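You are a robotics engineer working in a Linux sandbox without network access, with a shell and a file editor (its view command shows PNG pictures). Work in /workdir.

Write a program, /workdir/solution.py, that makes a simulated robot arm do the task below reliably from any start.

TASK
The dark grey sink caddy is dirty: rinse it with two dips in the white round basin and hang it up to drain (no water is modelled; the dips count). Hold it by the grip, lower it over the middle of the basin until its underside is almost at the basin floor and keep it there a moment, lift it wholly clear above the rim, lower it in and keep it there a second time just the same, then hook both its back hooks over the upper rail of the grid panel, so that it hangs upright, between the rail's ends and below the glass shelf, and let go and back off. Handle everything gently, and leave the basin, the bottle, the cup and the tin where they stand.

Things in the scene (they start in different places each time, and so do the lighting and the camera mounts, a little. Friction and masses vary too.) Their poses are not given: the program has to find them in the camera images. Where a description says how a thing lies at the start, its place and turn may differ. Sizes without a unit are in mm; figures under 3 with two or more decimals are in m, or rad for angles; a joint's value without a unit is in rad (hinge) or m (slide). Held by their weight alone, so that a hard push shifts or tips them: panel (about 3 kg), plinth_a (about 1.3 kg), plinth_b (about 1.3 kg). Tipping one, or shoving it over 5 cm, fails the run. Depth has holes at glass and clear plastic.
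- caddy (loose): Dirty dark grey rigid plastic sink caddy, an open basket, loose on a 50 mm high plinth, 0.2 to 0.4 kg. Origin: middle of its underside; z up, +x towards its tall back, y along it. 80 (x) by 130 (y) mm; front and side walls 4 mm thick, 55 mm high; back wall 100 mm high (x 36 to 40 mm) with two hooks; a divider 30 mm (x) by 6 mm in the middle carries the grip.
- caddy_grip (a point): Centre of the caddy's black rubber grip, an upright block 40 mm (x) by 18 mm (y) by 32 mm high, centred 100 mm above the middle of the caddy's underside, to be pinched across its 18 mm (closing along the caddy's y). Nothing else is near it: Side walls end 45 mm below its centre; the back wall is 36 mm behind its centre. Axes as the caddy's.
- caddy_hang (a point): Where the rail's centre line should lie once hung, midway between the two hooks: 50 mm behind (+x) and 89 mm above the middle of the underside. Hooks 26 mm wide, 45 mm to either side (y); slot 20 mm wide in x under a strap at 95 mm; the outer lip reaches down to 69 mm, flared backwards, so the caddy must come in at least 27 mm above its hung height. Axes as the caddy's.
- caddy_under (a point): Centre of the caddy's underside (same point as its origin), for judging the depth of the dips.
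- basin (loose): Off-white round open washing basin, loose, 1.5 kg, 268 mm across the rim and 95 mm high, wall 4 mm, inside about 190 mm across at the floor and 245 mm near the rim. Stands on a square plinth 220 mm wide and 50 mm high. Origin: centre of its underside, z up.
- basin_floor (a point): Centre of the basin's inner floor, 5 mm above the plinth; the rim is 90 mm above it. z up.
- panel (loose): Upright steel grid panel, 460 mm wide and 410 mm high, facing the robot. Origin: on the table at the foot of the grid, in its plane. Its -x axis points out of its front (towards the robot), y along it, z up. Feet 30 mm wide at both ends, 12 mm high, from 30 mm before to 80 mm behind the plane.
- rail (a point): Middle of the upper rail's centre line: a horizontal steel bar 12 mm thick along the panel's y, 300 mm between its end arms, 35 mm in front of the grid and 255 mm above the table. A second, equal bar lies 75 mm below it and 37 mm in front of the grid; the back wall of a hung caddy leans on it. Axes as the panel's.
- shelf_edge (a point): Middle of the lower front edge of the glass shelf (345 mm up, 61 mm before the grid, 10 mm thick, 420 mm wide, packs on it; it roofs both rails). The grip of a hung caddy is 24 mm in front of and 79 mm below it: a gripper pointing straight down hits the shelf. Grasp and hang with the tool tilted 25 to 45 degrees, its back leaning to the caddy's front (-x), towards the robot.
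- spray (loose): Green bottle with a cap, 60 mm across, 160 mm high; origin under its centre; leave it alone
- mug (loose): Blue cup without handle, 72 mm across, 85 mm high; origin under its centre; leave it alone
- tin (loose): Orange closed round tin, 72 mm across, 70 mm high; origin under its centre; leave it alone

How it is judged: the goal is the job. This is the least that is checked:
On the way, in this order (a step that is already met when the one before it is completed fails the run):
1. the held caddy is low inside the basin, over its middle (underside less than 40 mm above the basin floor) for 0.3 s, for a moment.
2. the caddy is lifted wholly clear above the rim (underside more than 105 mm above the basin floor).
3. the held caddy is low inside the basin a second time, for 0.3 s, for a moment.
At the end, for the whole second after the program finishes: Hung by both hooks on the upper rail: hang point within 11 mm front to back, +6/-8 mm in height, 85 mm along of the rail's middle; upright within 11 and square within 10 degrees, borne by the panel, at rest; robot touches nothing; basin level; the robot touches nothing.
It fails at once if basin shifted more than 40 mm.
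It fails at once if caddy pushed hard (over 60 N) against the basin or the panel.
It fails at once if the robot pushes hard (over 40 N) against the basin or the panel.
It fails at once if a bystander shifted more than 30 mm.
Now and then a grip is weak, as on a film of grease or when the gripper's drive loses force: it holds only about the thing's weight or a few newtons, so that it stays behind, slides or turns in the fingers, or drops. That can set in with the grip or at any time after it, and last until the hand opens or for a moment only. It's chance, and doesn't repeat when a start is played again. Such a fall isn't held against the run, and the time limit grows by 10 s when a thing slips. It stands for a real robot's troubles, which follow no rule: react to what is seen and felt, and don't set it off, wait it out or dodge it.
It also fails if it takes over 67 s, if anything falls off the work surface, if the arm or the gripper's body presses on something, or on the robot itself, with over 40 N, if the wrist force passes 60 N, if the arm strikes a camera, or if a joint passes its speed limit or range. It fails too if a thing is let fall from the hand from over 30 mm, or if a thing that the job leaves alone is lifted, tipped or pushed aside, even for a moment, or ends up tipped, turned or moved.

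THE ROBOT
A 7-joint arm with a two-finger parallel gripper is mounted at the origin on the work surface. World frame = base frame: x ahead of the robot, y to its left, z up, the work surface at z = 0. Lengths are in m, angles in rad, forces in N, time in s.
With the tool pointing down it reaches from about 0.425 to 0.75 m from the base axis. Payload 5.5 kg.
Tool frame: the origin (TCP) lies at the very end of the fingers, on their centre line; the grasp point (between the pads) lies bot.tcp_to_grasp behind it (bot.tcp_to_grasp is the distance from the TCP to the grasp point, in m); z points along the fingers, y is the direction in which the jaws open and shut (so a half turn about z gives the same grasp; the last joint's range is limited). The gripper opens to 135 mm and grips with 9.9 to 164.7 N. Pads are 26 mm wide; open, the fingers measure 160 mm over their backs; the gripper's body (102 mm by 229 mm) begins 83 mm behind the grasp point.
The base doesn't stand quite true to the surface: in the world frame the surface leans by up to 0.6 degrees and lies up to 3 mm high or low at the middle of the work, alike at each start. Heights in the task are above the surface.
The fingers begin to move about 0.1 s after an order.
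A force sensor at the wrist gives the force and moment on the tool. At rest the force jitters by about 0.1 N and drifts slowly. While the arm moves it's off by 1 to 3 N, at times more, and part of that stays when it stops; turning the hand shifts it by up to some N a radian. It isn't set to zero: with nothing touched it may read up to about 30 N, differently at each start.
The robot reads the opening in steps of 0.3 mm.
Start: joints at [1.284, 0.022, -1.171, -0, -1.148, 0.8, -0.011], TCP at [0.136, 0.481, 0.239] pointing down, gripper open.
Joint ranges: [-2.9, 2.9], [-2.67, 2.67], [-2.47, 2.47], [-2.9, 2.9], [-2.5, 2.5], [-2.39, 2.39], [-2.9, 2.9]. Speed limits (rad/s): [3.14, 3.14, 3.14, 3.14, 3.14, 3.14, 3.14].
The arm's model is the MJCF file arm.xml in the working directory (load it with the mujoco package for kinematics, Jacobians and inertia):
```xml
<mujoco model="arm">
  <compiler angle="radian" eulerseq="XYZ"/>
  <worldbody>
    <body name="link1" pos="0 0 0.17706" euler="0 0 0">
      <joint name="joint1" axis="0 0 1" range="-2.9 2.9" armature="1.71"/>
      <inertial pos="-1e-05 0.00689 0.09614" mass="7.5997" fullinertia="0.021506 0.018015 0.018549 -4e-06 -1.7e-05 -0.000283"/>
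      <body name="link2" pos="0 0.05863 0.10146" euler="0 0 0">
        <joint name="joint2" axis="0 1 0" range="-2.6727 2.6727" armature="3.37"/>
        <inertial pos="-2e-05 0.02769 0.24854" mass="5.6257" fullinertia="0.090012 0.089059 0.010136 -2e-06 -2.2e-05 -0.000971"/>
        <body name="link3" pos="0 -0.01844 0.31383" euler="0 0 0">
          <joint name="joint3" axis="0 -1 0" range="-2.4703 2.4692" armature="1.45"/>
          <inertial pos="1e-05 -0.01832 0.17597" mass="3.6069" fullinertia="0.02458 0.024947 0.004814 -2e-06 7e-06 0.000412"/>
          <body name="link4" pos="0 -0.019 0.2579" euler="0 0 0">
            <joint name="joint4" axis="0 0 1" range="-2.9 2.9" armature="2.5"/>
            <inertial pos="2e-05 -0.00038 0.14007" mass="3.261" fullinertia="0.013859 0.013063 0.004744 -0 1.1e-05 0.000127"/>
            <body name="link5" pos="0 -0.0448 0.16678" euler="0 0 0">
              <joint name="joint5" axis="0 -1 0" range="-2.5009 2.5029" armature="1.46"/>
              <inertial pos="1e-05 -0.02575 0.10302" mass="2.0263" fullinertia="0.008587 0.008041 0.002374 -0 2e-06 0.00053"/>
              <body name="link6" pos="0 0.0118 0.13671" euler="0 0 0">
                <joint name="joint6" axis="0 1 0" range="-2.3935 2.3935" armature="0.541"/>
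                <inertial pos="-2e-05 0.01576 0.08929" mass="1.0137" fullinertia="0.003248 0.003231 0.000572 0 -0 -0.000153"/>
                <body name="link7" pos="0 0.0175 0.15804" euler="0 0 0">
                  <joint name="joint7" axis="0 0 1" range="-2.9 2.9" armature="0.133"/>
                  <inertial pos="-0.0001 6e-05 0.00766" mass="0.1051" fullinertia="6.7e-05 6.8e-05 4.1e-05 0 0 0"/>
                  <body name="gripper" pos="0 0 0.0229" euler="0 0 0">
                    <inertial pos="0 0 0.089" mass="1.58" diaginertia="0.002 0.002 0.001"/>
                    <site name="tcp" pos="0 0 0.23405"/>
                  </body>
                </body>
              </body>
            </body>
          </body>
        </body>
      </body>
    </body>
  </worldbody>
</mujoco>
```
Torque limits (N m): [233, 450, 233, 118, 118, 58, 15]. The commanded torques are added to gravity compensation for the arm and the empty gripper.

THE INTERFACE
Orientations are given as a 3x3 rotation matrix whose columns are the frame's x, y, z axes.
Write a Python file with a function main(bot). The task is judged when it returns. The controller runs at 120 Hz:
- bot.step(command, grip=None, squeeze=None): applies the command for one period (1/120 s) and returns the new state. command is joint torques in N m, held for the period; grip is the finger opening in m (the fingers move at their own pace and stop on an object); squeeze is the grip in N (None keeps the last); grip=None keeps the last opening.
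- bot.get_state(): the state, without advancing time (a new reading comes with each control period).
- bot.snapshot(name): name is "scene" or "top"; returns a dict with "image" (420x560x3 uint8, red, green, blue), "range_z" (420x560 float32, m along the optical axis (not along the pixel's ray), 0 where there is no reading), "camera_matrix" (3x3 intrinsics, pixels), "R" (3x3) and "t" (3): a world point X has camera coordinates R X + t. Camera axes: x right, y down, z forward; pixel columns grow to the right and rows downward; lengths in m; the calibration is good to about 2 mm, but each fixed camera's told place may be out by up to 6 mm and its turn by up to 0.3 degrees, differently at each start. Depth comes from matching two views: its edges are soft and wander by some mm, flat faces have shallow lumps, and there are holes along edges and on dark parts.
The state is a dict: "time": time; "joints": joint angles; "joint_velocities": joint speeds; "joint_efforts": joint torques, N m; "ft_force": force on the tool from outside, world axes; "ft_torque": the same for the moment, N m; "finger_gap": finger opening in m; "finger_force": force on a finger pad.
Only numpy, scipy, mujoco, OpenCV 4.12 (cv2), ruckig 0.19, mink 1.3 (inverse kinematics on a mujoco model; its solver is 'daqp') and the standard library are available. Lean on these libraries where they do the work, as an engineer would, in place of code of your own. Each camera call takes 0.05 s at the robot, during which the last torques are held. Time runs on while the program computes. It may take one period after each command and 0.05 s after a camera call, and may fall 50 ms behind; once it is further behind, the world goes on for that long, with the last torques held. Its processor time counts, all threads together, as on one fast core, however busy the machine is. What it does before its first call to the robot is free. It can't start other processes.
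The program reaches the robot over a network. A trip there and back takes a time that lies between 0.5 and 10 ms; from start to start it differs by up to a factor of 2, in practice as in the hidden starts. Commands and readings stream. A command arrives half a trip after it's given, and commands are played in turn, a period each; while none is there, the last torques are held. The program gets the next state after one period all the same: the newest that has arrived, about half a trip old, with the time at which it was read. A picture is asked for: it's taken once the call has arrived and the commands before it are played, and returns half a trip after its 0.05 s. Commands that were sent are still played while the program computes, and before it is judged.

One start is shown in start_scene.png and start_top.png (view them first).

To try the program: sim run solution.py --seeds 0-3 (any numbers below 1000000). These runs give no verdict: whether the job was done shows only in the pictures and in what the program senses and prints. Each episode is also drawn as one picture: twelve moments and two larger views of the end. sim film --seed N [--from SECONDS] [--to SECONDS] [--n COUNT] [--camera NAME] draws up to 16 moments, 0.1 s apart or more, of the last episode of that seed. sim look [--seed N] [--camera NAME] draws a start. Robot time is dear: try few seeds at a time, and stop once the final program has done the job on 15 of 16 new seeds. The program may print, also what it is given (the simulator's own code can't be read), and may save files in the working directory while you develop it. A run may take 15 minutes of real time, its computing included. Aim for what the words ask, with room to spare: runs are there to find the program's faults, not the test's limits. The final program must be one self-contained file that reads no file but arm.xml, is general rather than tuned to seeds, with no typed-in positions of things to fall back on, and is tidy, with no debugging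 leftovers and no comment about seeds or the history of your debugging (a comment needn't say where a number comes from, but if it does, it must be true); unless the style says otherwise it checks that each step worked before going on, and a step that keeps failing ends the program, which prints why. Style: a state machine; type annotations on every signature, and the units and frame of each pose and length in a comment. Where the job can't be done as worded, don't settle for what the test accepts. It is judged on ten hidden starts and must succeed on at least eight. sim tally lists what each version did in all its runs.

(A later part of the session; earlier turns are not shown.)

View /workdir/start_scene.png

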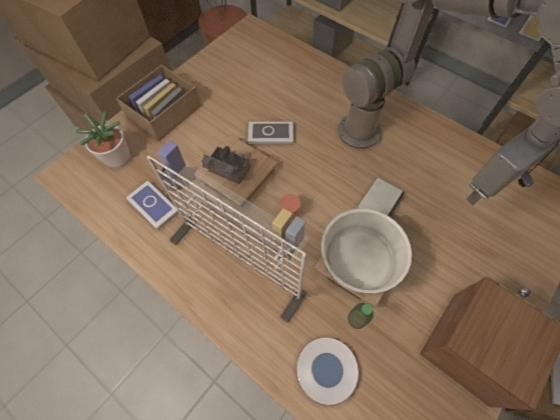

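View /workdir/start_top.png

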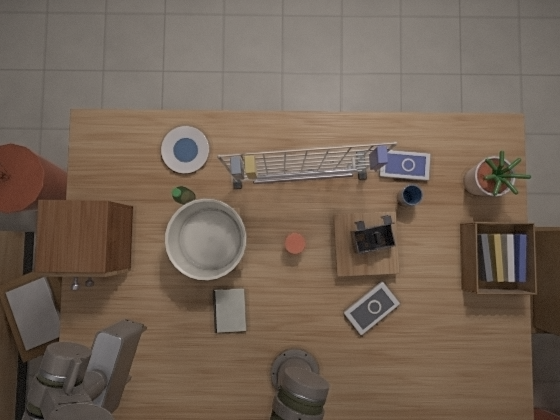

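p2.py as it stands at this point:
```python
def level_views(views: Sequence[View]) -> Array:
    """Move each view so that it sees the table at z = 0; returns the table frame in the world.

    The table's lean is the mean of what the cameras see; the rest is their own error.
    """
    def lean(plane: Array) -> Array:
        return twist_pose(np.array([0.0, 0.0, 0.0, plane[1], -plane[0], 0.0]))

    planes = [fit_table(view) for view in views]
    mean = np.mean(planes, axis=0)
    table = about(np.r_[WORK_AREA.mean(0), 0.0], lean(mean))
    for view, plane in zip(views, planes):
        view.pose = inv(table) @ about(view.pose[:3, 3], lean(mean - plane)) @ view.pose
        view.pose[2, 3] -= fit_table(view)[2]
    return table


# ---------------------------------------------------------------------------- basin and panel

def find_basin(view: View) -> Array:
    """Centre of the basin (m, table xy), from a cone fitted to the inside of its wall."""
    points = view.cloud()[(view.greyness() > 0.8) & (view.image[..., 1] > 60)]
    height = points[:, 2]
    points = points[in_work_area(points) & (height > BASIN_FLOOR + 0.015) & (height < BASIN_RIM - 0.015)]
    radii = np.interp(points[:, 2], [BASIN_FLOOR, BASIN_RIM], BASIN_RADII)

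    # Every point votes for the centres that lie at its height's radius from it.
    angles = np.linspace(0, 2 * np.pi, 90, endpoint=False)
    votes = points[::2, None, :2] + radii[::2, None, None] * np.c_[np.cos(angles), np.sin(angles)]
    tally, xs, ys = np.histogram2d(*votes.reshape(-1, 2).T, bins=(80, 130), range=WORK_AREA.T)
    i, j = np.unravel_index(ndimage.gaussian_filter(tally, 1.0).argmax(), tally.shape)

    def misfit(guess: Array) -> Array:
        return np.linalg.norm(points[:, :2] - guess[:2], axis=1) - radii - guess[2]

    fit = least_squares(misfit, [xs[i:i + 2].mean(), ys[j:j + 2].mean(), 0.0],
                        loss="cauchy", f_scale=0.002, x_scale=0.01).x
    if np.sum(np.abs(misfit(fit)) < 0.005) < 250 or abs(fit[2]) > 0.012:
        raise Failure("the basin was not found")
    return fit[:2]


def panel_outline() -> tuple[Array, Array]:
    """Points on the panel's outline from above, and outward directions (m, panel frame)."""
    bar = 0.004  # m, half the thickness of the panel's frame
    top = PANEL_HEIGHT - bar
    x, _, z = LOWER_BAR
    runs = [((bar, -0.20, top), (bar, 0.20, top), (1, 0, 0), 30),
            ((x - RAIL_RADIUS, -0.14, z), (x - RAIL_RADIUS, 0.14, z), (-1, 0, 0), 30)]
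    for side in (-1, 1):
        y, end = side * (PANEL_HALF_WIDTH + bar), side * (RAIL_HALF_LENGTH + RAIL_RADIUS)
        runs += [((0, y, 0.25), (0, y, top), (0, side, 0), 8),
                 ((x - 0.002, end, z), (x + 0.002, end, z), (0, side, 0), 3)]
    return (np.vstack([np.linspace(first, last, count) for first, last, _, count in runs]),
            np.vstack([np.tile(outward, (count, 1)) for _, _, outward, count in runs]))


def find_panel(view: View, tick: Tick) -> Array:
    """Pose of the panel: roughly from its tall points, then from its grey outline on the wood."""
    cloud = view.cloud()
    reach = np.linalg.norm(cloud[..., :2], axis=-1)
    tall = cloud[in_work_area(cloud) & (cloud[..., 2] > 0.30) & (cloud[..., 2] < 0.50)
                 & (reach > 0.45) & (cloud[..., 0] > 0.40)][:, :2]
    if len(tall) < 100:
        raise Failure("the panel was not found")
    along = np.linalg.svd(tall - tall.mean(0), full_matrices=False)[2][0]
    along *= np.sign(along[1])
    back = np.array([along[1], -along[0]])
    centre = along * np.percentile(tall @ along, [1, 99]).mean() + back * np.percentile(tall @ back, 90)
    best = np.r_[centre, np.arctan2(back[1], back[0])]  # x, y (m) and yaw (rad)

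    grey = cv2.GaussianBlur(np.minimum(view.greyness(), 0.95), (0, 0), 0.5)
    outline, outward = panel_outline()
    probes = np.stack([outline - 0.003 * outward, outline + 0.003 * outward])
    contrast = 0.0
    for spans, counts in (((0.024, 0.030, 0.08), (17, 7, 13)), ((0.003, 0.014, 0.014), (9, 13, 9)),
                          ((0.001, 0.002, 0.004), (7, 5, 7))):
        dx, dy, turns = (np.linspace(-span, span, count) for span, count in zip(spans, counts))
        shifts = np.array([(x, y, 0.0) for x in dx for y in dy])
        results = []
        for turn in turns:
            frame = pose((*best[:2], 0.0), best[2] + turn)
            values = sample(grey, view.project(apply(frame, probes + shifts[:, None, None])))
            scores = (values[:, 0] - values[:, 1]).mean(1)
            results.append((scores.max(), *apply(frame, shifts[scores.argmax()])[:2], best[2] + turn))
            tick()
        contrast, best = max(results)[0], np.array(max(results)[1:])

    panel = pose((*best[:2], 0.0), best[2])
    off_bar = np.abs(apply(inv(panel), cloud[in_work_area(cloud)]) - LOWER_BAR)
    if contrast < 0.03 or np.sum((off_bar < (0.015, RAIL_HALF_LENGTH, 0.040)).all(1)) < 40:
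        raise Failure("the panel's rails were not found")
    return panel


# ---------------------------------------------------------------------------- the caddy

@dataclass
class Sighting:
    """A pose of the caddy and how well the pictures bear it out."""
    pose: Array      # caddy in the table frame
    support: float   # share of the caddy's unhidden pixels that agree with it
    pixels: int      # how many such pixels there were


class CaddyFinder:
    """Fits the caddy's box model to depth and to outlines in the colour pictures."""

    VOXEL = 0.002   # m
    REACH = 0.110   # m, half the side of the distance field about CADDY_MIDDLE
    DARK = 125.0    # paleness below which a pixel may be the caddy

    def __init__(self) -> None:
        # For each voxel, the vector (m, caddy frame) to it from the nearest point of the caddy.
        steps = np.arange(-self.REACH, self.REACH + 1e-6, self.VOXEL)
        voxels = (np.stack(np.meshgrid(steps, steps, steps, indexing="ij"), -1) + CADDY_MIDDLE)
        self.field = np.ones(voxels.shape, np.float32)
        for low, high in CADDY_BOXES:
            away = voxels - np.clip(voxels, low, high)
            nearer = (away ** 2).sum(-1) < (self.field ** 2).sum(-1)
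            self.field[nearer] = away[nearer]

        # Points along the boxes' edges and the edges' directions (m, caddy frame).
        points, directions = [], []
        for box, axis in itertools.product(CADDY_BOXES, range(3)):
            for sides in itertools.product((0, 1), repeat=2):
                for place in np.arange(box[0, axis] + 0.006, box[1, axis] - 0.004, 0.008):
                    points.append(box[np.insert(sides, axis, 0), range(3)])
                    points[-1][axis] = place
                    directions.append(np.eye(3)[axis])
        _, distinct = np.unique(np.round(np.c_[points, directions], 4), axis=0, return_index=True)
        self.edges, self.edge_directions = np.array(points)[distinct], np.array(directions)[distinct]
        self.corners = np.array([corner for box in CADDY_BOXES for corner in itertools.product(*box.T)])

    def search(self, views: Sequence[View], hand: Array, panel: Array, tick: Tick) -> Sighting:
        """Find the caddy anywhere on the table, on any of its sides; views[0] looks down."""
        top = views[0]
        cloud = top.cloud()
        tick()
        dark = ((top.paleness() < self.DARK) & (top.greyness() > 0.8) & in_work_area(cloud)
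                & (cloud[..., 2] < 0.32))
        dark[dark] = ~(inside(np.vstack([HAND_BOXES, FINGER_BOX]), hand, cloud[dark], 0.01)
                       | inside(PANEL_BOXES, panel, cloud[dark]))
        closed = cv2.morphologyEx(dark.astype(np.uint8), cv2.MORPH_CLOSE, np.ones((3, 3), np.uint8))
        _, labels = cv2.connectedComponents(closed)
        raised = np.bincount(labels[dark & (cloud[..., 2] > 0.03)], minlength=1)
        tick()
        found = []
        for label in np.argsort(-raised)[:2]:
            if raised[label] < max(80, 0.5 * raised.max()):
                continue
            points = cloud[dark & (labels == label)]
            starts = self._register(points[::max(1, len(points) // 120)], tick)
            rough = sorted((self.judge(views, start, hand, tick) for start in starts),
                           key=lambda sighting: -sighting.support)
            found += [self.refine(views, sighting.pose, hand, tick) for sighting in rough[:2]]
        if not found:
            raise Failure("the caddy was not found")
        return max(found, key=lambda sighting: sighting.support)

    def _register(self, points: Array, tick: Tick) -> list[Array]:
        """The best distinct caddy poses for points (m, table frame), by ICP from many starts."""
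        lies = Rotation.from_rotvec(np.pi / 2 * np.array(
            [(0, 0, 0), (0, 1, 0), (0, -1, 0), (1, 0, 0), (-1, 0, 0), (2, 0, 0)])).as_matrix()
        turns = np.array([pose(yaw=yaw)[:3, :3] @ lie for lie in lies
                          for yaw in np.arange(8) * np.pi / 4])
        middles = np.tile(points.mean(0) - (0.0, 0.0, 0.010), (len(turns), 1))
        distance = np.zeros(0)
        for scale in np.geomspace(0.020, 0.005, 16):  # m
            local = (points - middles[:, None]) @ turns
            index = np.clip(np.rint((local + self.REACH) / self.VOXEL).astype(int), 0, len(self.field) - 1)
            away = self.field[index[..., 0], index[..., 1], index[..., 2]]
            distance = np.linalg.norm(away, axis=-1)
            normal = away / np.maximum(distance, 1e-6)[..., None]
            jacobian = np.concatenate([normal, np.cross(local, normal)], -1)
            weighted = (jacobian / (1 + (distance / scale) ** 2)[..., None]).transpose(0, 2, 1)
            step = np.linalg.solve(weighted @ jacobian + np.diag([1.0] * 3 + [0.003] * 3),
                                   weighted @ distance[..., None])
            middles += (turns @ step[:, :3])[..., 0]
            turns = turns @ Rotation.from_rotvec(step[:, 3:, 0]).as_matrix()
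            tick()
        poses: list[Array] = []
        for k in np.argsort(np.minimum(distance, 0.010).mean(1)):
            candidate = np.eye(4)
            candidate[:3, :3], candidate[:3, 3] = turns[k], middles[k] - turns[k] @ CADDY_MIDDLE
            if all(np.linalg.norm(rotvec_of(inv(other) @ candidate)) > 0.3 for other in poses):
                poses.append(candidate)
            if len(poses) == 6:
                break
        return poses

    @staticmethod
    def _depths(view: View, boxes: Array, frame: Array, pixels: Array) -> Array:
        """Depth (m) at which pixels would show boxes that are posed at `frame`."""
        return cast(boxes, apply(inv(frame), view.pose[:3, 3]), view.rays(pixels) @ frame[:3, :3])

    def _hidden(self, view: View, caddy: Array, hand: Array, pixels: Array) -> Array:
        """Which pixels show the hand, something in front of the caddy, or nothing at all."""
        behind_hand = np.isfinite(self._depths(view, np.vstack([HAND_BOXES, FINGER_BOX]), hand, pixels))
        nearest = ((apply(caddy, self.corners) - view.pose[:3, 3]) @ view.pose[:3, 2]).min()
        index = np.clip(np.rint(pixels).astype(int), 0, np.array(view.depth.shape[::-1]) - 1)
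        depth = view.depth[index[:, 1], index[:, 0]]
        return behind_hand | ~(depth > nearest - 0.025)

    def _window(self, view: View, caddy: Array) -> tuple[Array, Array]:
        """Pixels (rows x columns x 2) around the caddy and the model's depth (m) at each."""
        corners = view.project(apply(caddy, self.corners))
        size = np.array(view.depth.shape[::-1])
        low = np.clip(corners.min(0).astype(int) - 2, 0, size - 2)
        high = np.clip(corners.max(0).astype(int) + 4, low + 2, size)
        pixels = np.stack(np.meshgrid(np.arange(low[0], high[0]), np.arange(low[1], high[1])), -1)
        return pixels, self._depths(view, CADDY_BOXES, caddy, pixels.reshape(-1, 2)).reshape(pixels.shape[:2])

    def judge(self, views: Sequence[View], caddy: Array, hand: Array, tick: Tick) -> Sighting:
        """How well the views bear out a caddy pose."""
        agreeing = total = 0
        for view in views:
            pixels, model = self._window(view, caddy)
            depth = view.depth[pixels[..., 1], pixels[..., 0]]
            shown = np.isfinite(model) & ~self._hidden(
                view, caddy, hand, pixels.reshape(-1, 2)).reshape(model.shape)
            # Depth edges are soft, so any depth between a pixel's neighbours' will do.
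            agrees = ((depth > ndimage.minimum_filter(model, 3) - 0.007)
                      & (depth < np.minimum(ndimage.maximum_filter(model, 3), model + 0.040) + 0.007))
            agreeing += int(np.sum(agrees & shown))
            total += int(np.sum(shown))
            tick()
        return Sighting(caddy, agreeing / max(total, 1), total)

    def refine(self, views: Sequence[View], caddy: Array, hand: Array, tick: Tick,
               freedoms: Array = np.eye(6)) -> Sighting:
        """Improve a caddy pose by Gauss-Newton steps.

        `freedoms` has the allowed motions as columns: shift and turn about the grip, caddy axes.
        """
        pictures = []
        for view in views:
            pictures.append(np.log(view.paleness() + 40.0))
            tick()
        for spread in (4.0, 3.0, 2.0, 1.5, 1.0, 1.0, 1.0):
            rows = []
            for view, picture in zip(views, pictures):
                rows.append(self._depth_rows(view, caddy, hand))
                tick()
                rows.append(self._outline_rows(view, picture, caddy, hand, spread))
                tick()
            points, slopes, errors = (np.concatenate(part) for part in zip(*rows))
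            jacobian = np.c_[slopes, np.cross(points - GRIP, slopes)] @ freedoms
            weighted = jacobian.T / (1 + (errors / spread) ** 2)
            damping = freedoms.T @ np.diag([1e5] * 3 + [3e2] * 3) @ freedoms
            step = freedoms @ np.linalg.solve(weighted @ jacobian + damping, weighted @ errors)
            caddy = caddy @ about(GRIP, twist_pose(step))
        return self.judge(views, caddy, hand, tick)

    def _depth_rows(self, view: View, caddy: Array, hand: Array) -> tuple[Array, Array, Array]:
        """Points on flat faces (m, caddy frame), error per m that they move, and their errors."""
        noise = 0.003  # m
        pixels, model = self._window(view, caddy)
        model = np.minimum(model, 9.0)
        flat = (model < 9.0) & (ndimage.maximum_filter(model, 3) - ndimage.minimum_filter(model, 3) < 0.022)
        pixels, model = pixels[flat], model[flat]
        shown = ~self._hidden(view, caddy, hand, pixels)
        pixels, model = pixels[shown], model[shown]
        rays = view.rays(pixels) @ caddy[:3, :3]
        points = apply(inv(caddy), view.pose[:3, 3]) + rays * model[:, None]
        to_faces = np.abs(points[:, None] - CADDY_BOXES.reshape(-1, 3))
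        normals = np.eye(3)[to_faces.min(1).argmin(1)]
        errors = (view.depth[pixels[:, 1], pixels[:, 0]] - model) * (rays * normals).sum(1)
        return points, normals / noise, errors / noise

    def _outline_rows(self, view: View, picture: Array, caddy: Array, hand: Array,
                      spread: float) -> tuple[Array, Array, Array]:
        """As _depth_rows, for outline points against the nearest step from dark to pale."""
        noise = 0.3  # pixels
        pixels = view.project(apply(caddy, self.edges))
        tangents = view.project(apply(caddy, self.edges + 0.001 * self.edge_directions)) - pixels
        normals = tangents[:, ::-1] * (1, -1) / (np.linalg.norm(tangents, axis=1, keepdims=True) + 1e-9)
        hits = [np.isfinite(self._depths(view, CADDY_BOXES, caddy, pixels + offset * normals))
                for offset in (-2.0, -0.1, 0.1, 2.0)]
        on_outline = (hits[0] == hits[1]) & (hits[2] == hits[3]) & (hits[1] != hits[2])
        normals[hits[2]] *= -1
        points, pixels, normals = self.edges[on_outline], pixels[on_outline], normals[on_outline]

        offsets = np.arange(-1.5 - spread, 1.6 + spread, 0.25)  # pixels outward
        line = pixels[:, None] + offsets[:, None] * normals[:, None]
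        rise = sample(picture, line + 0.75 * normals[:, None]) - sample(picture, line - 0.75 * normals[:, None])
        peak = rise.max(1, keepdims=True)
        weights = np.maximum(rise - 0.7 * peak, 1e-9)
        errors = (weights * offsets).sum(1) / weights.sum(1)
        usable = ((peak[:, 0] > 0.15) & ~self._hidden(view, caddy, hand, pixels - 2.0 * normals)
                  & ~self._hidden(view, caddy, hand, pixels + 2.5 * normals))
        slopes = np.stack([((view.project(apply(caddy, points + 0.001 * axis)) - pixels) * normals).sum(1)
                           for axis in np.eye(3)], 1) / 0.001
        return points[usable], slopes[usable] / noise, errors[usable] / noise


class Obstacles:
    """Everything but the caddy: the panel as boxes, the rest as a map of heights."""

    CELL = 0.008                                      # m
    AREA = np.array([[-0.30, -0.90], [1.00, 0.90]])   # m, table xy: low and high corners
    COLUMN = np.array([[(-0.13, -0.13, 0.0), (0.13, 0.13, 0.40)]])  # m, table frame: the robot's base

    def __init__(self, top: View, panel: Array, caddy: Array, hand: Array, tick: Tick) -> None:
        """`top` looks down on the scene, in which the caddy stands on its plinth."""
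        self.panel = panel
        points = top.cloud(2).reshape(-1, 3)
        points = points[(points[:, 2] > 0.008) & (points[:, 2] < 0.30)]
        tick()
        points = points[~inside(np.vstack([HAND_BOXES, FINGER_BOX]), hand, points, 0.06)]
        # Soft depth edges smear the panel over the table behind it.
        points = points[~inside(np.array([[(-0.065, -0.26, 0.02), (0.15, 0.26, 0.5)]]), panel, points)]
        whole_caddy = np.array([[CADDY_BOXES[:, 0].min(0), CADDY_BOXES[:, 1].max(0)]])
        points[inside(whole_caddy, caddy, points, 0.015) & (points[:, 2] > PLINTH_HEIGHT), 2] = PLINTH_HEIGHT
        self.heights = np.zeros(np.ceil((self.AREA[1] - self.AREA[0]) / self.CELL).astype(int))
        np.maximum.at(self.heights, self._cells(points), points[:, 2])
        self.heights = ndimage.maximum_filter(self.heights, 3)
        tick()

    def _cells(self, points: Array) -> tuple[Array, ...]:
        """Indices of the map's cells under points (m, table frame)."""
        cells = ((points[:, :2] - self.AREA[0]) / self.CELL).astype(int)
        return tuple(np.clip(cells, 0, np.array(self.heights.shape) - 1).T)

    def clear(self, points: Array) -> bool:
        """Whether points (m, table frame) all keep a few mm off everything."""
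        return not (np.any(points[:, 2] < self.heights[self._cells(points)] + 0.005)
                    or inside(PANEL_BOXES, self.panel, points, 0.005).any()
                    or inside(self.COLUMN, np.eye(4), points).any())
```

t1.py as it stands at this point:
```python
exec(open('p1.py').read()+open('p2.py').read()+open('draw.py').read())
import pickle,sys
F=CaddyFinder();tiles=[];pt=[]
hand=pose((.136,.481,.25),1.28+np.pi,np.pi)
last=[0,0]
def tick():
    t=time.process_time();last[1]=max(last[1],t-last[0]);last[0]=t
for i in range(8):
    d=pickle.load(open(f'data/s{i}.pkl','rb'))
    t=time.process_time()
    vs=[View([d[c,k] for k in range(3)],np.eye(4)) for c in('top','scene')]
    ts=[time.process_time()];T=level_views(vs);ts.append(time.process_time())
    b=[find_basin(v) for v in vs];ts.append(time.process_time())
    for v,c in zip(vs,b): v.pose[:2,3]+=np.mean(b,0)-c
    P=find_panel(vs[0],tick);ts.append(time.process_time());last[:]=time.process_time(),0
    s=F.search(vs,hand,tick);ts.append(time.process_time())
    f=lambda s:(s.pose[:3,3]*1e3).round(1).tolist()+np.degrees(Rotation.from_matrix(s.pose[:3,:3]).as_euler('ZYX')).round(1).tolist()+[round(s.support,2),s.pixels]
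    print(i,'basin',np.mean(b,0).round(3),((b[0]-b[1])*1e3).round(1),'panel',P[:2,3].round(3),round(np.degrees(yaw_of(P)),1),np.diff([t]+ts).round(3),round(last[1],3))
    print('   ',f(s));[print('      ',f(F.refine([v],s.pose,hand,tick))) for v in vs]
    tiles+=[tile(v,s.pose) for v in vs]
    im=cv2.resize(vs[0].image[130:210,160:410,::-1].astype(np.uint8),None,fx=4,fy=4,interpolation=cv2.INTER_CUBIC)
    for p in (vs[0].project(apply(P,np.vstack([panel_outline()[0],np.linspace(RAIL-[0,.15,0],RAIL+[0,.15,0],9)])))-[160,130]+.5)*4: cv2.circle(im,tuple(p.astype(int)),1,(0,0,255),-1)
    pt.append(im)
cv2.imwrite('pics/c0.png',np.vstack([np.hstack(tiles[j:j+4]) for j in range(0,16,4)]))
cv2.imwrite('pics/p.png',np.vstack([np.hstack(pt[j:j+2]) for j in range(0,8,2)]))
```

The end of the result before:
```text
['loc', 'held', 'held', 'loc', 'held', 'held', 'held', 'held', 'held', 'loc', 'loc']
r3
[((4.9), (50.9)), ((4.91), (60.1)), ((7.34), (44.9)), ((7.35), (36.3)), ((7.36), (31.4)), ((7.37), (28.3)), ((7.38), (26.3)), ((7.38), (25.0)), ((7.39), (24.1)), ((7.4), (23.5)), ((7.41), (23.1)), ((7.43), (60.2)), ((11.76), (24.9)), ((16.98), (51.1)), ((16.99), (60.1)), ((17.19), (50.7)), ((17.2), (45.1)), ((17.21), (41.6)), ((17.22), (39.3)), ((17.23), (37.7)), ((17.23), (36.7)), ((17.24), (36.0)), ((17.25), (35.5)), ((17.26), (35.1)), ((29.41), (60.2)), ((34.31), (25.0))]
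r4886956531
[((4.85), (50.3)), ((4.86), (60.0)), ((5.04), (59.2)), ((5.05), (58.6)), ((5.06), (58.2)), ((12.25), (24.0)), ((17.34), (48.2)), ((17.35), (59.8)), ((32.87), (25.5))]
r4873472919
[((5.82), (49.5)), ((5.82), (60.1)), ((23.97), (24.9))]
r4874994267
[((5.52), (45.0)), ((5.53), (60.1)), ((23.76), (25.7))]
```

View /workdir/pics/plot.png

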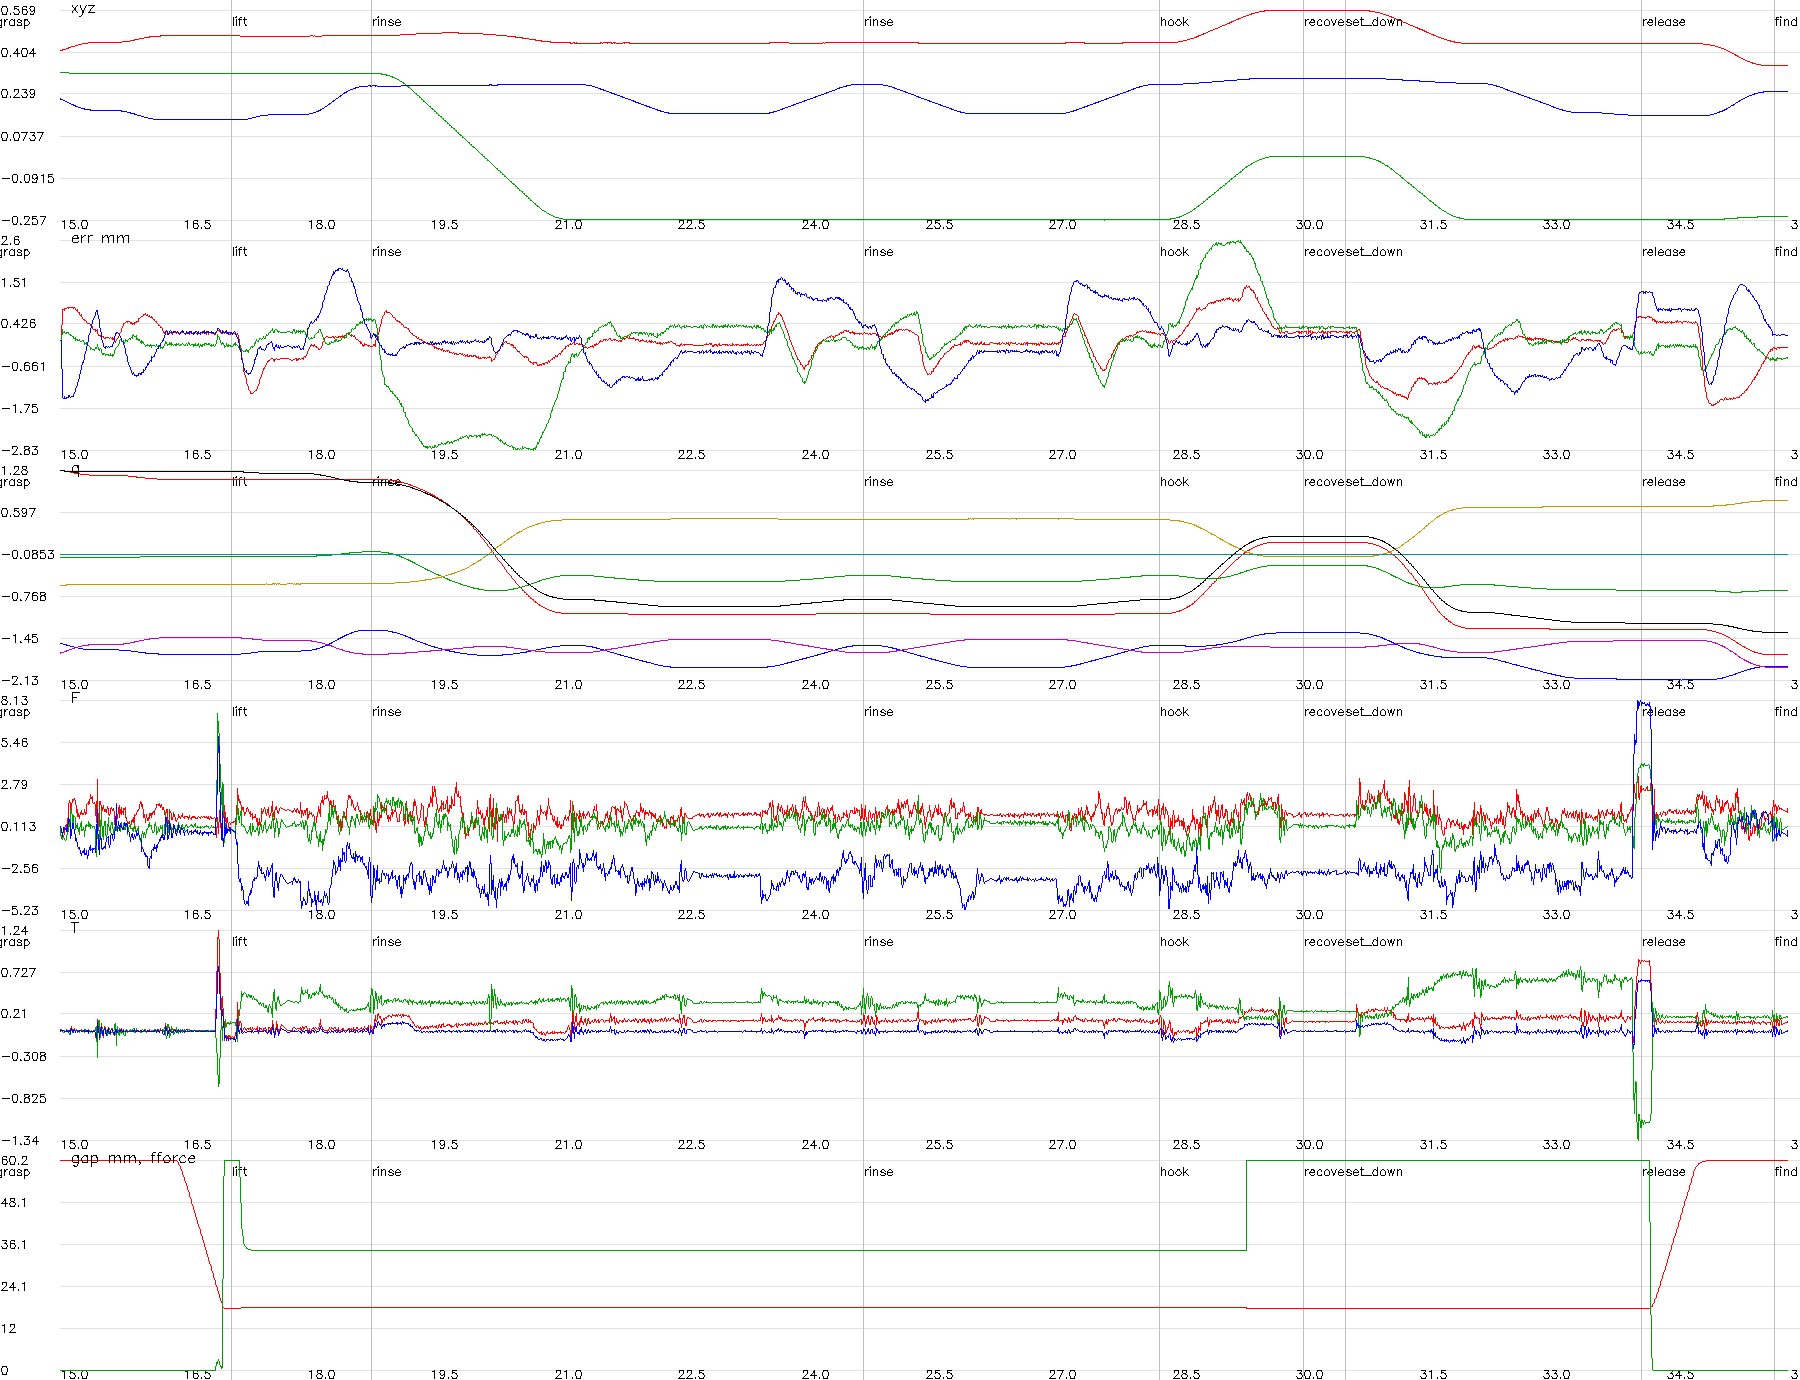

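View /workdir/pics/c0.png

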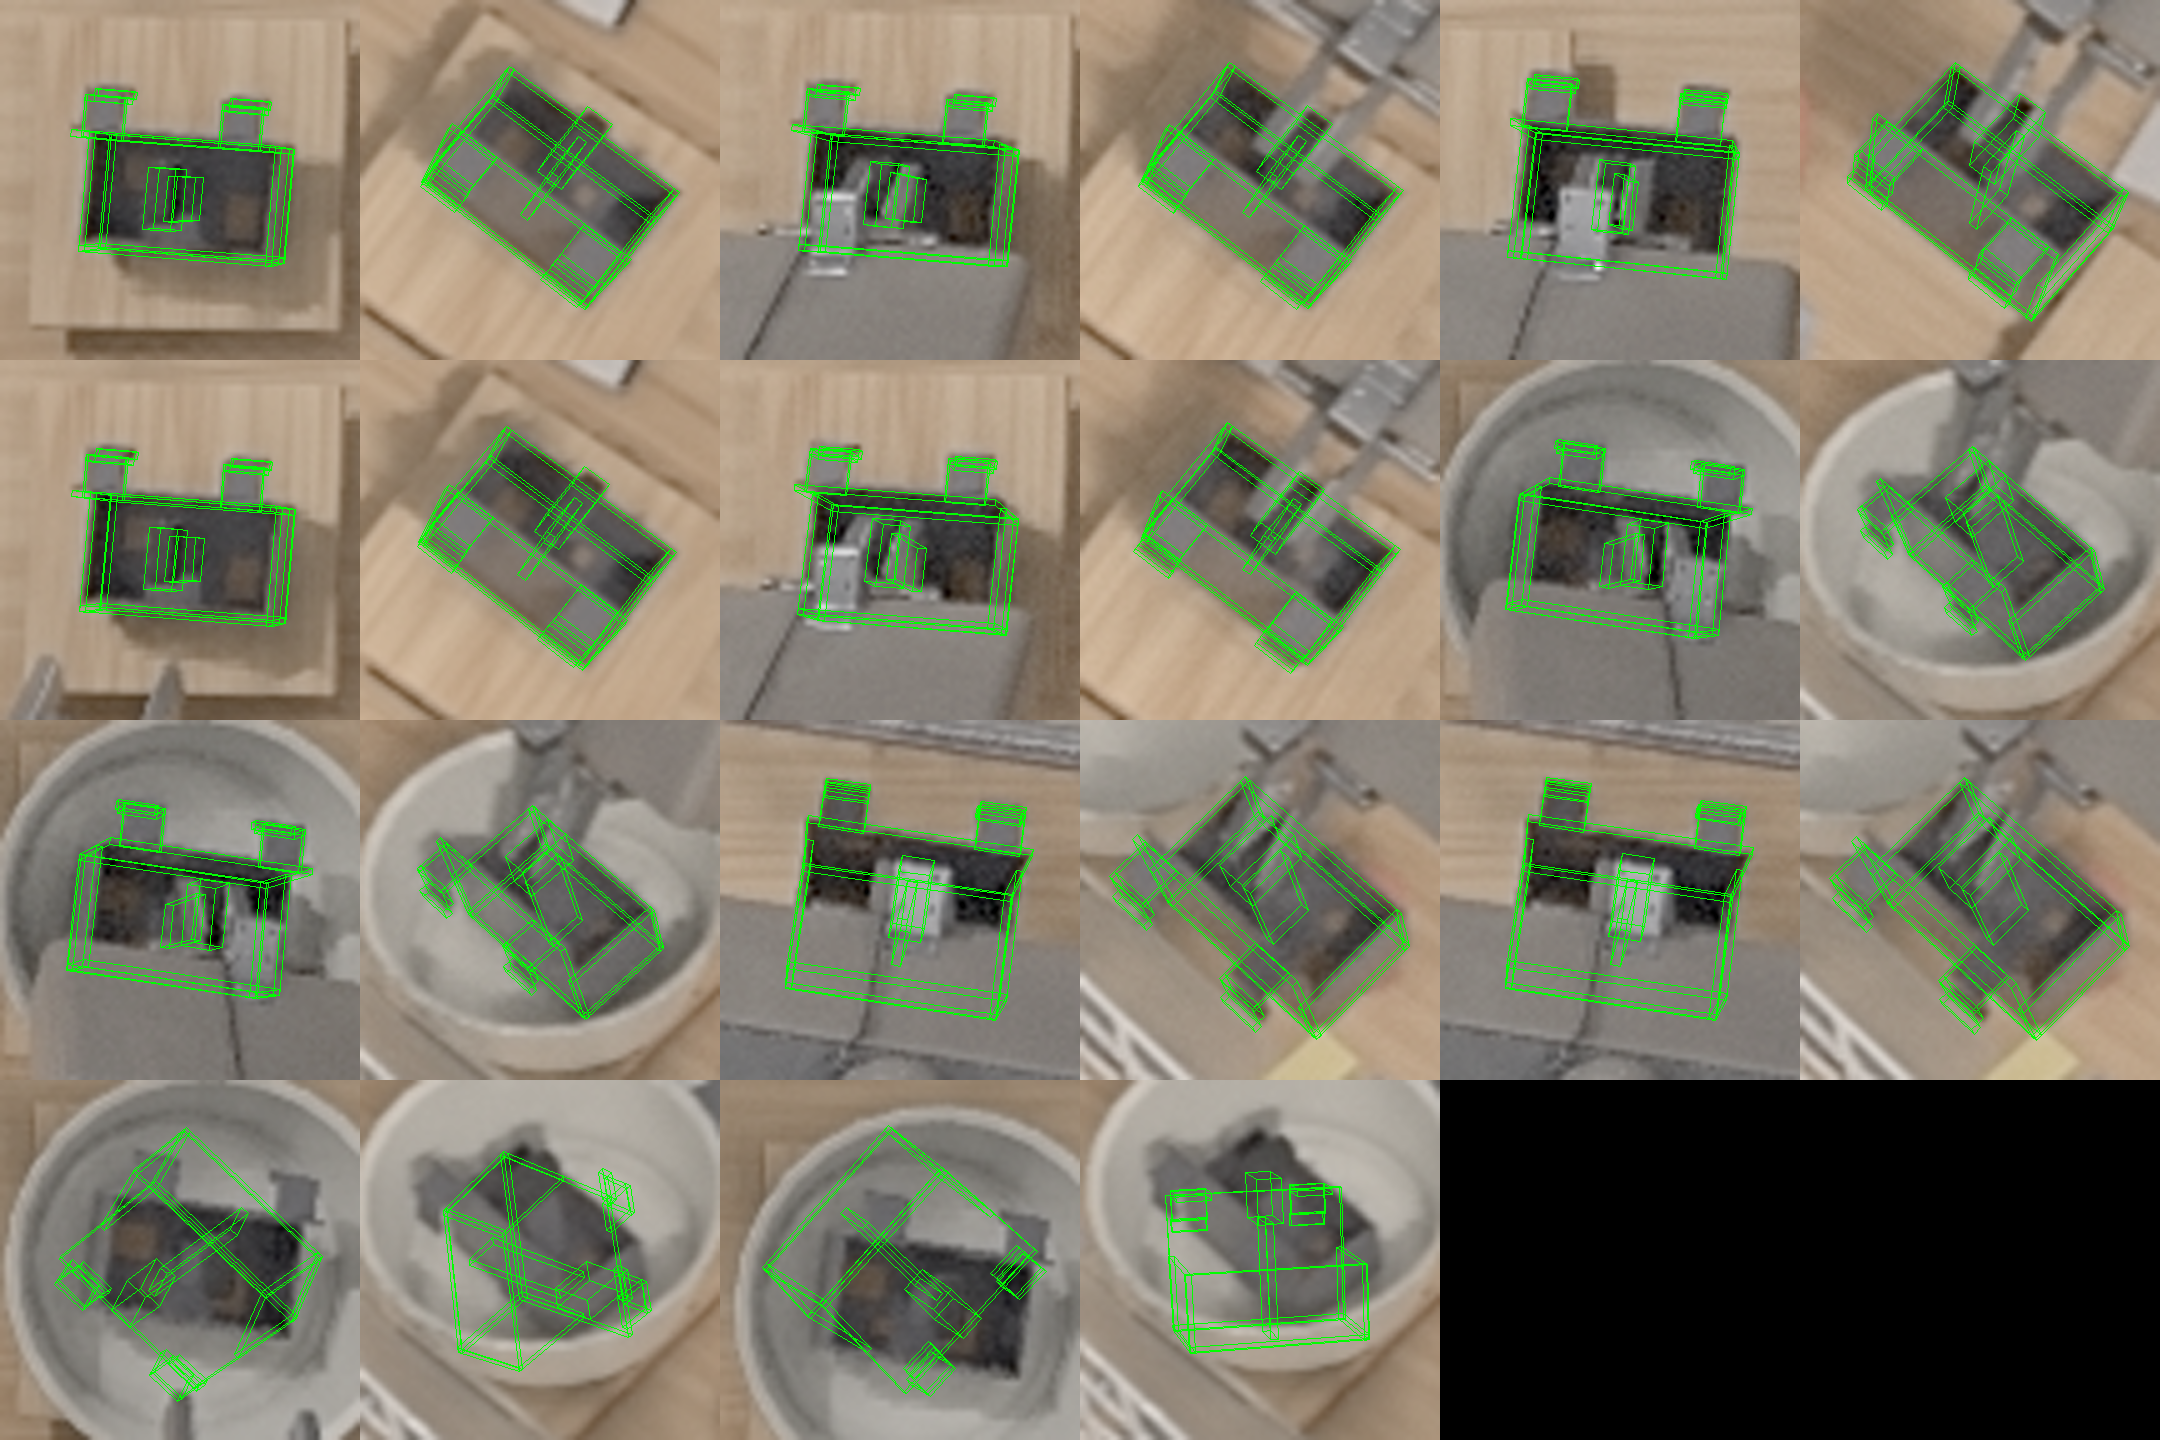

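```bash
cd /workdir; python - <<'E'
s=open('p2.py').read()
s=s.replace('''    DARK = 125.0    # paleness below which a pixel may be the caddy

    def __init__(self) -> None:
''','''
    def __init__(self) -> None:
        self.panel = np.eye(4)    # pose; it hides the caddy, and is set once it has been found
        self.basin = np.zeros(2)  # m, table xy; likewise

''')
a=s.index('    def search(');b=s.index('        closed = cv2')
s=s[:a]+'''    def search(self, views: Sequence[View], hand: Array, tick: Tick) -> Sighting:
        """Find the caddy anywhere on the table, on any of its sides; views[0] looks down."""
        top = views[0]
        cloud = top.cloud()
        tick()
        area, paleness = in_work_area(cloud), top.paleness()
        dark = area & (paleness < 0.5 * np.median(paleness[area])) & (top.greyness() > 0.8) & (cloud[..., 2] < 0.32)
        tick()
        # The hand, the panel and the basin's shadowed side are dark grey too.
        points = cloud[dark]
        radius = np.linalg.norm(points[:, :2] - self.basin, axis=1)
        bowl = np.interp(radius - 0.008, [0.0, *BASIN_RADII], [BASIN_FLOOR, BASIN_FLOOR, BASIN_RIM])
        steep = np.interp(radius + 0.008, [0.0, *BASIN_RADII], [BASIN_FLOOR, BASIN_FLOOR, BASIN_RIM])
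        on_basin = (radius < BASIN_RADII[1] + 0.020) & (points[:, 2] < steep + 0.010)
        dark[dark] = ~(on_basin | inside(np.vstack([HAND_BOXES, FINGER_BOX]), hand, points, 0.01)
                       | inside(PANEL_BOXES, self.panel, points))
'''.replace('''        bowl = np.interp(radius - 0.008, [0.0, *BASIN_RADII], [BASIN_FLOOR, BASIN_FLOOR, BASIN_RIM])
        steep = np.interp(radius + 0.008, [0.0, *BASIN_RADII], [BASIN_FLOOR, BASIN_FLOOR, BASIN_RIM])
''','''        bowl = np.interp(radius + 0.008, BASIN_RADII, [BASIN_FLOOR, BASIN_RIM])
''').replace('steep + 0.010','bowl + 0.010').replace("BASIN_RADII[1] + 0.020","BASIN_RADII[1] + 0.015")+s[b:]
s=s.replace("np.argsort(-raised)[:2]","np.argsort(-raised)[:3]").replace("max(80, 0.5 * raised.max())","max(60, 0.3 * raised.max())")
s=s.replace('''        return behind_hand | ~(depth > nearest - 0.025)''','''        middle = (apply(caddy, CADDY_MIDDLE) - view.pose[:3, 3]) @ view.pose[:3, 2]
        behind_panel = self._depths(view, PANEL_BOXES, self.panel, pixels) < middle
        return behind_hand | behind_panel | ~(depth > nearest - 0.025)''').replace("Which pixels show the hand, something in front of the caddy, or nothing at all.","Which pixels show the hand, the panel or anything else before the caddy, or are holes.")
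open('p2.py','w').write(s)
E
cat > t3.py <<'E'
exec(open('p1.py').read()+open('p2.py').read()+open('draw.py').read())
import pickle,sys
F=CaddyFinder();tick=lambda:None;tl=[]
fmt=lambda D:'%s %s'%((D[:3,3]*1e3).round(1),np.degrees(rotvec_of(D)).round(1))
for f in sys.argv[1:]:
    K=pickle.load(open(f'data/{f}.pkl','rb'))[2];print(f)
    for i,(tag,sh,corr,h,T) in enumerate(K):
        vs=[View(s,c) for s,c in zip(sh,corr)]
        if i==0: F.basin=find_basin(vs[0]);F.panel=find_panel(vs[0],tick)
        if tag=='loc':
            s=F.search(vs,h,tick);print(' ',tag,fmt(s.pose),round(s.support,2),s.pixels);tl+=[tile(v,s.pose,half=36,z=5) for v in vs]
        if tag=='end':
            for s in (F.refine(vs,F.panel@pose(RAIL-HANG),h,tick),F.search(vs,h,tick)):
                print(' ',tag,fmt(inv(F.panel@pose(RAIL))@s.pose@pose(HANG)),round(s.support,2),s.pixels)
            tl+=[tile(v,s.pose,half=36,z=5) for v in vs]
tl+=[tl[0]*0]*(-len(tl)%6)
cv2.imwrite('pics/c0.png',np.vstack([np.hstack(tl[j:j+6]) for j in range(0,len(tl),6)]))
E
python t3.py r3 r4886956531 r4873472919 r4874994267
```

View /workdir/pics/c0.png

```text
r3
  loc [456.1 320.9  50.9] [ 0.   0.7 -3.4] 0.88 2382
  loc [458.8 317.4  51.1] [ 0.   1.3 -3.9] 0.88 2392
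  loc [ 432.9 -260.7   56.1] [ 0.2  2.5 -5.4] 0.86 2211
  loc [ 434.8 -257.7   55.2] [ 1.4  1.8 -6.3] 0.88 2235
r4886956531
  loc [384.2 317.1  52. ] [ 1.1  2.3 -1.3] 0.89 2406
  loc [ 518.2 -273.9   56.8] [ 0.4 -0.1  5.1] 0.88 1159
  end [-4.3  1.4 -2.6] [-1.2 -1.   0.7] 0.87 963
  end [-4.3  1.4 -2.5] [-1.2 -1.1  0.6] 0.87 964
r4873472919
  loc [ 427.1 -251.6   51. ] [ 0.1  0.8 -7.7] 0.86 2136
  end [-4.7  1.  -2.3] [-0.3 -1.5  1.6] 0.78 860
  end [-4.5  0.9 -3. ] [-0.4 -0.5  1.5] 0.79 860
r4874994267
  loc [ 548.9 -208.9   50.6] [0.6 0.7 2. ] 0.75 1463
  end [-3.9 -1.4  1.6] [ 1.1 -6.5  2. ] 0.78 731
  end [-4.1 -1.2  1.5] [ 1.1 -6.5  2.6] 0.78 732
```

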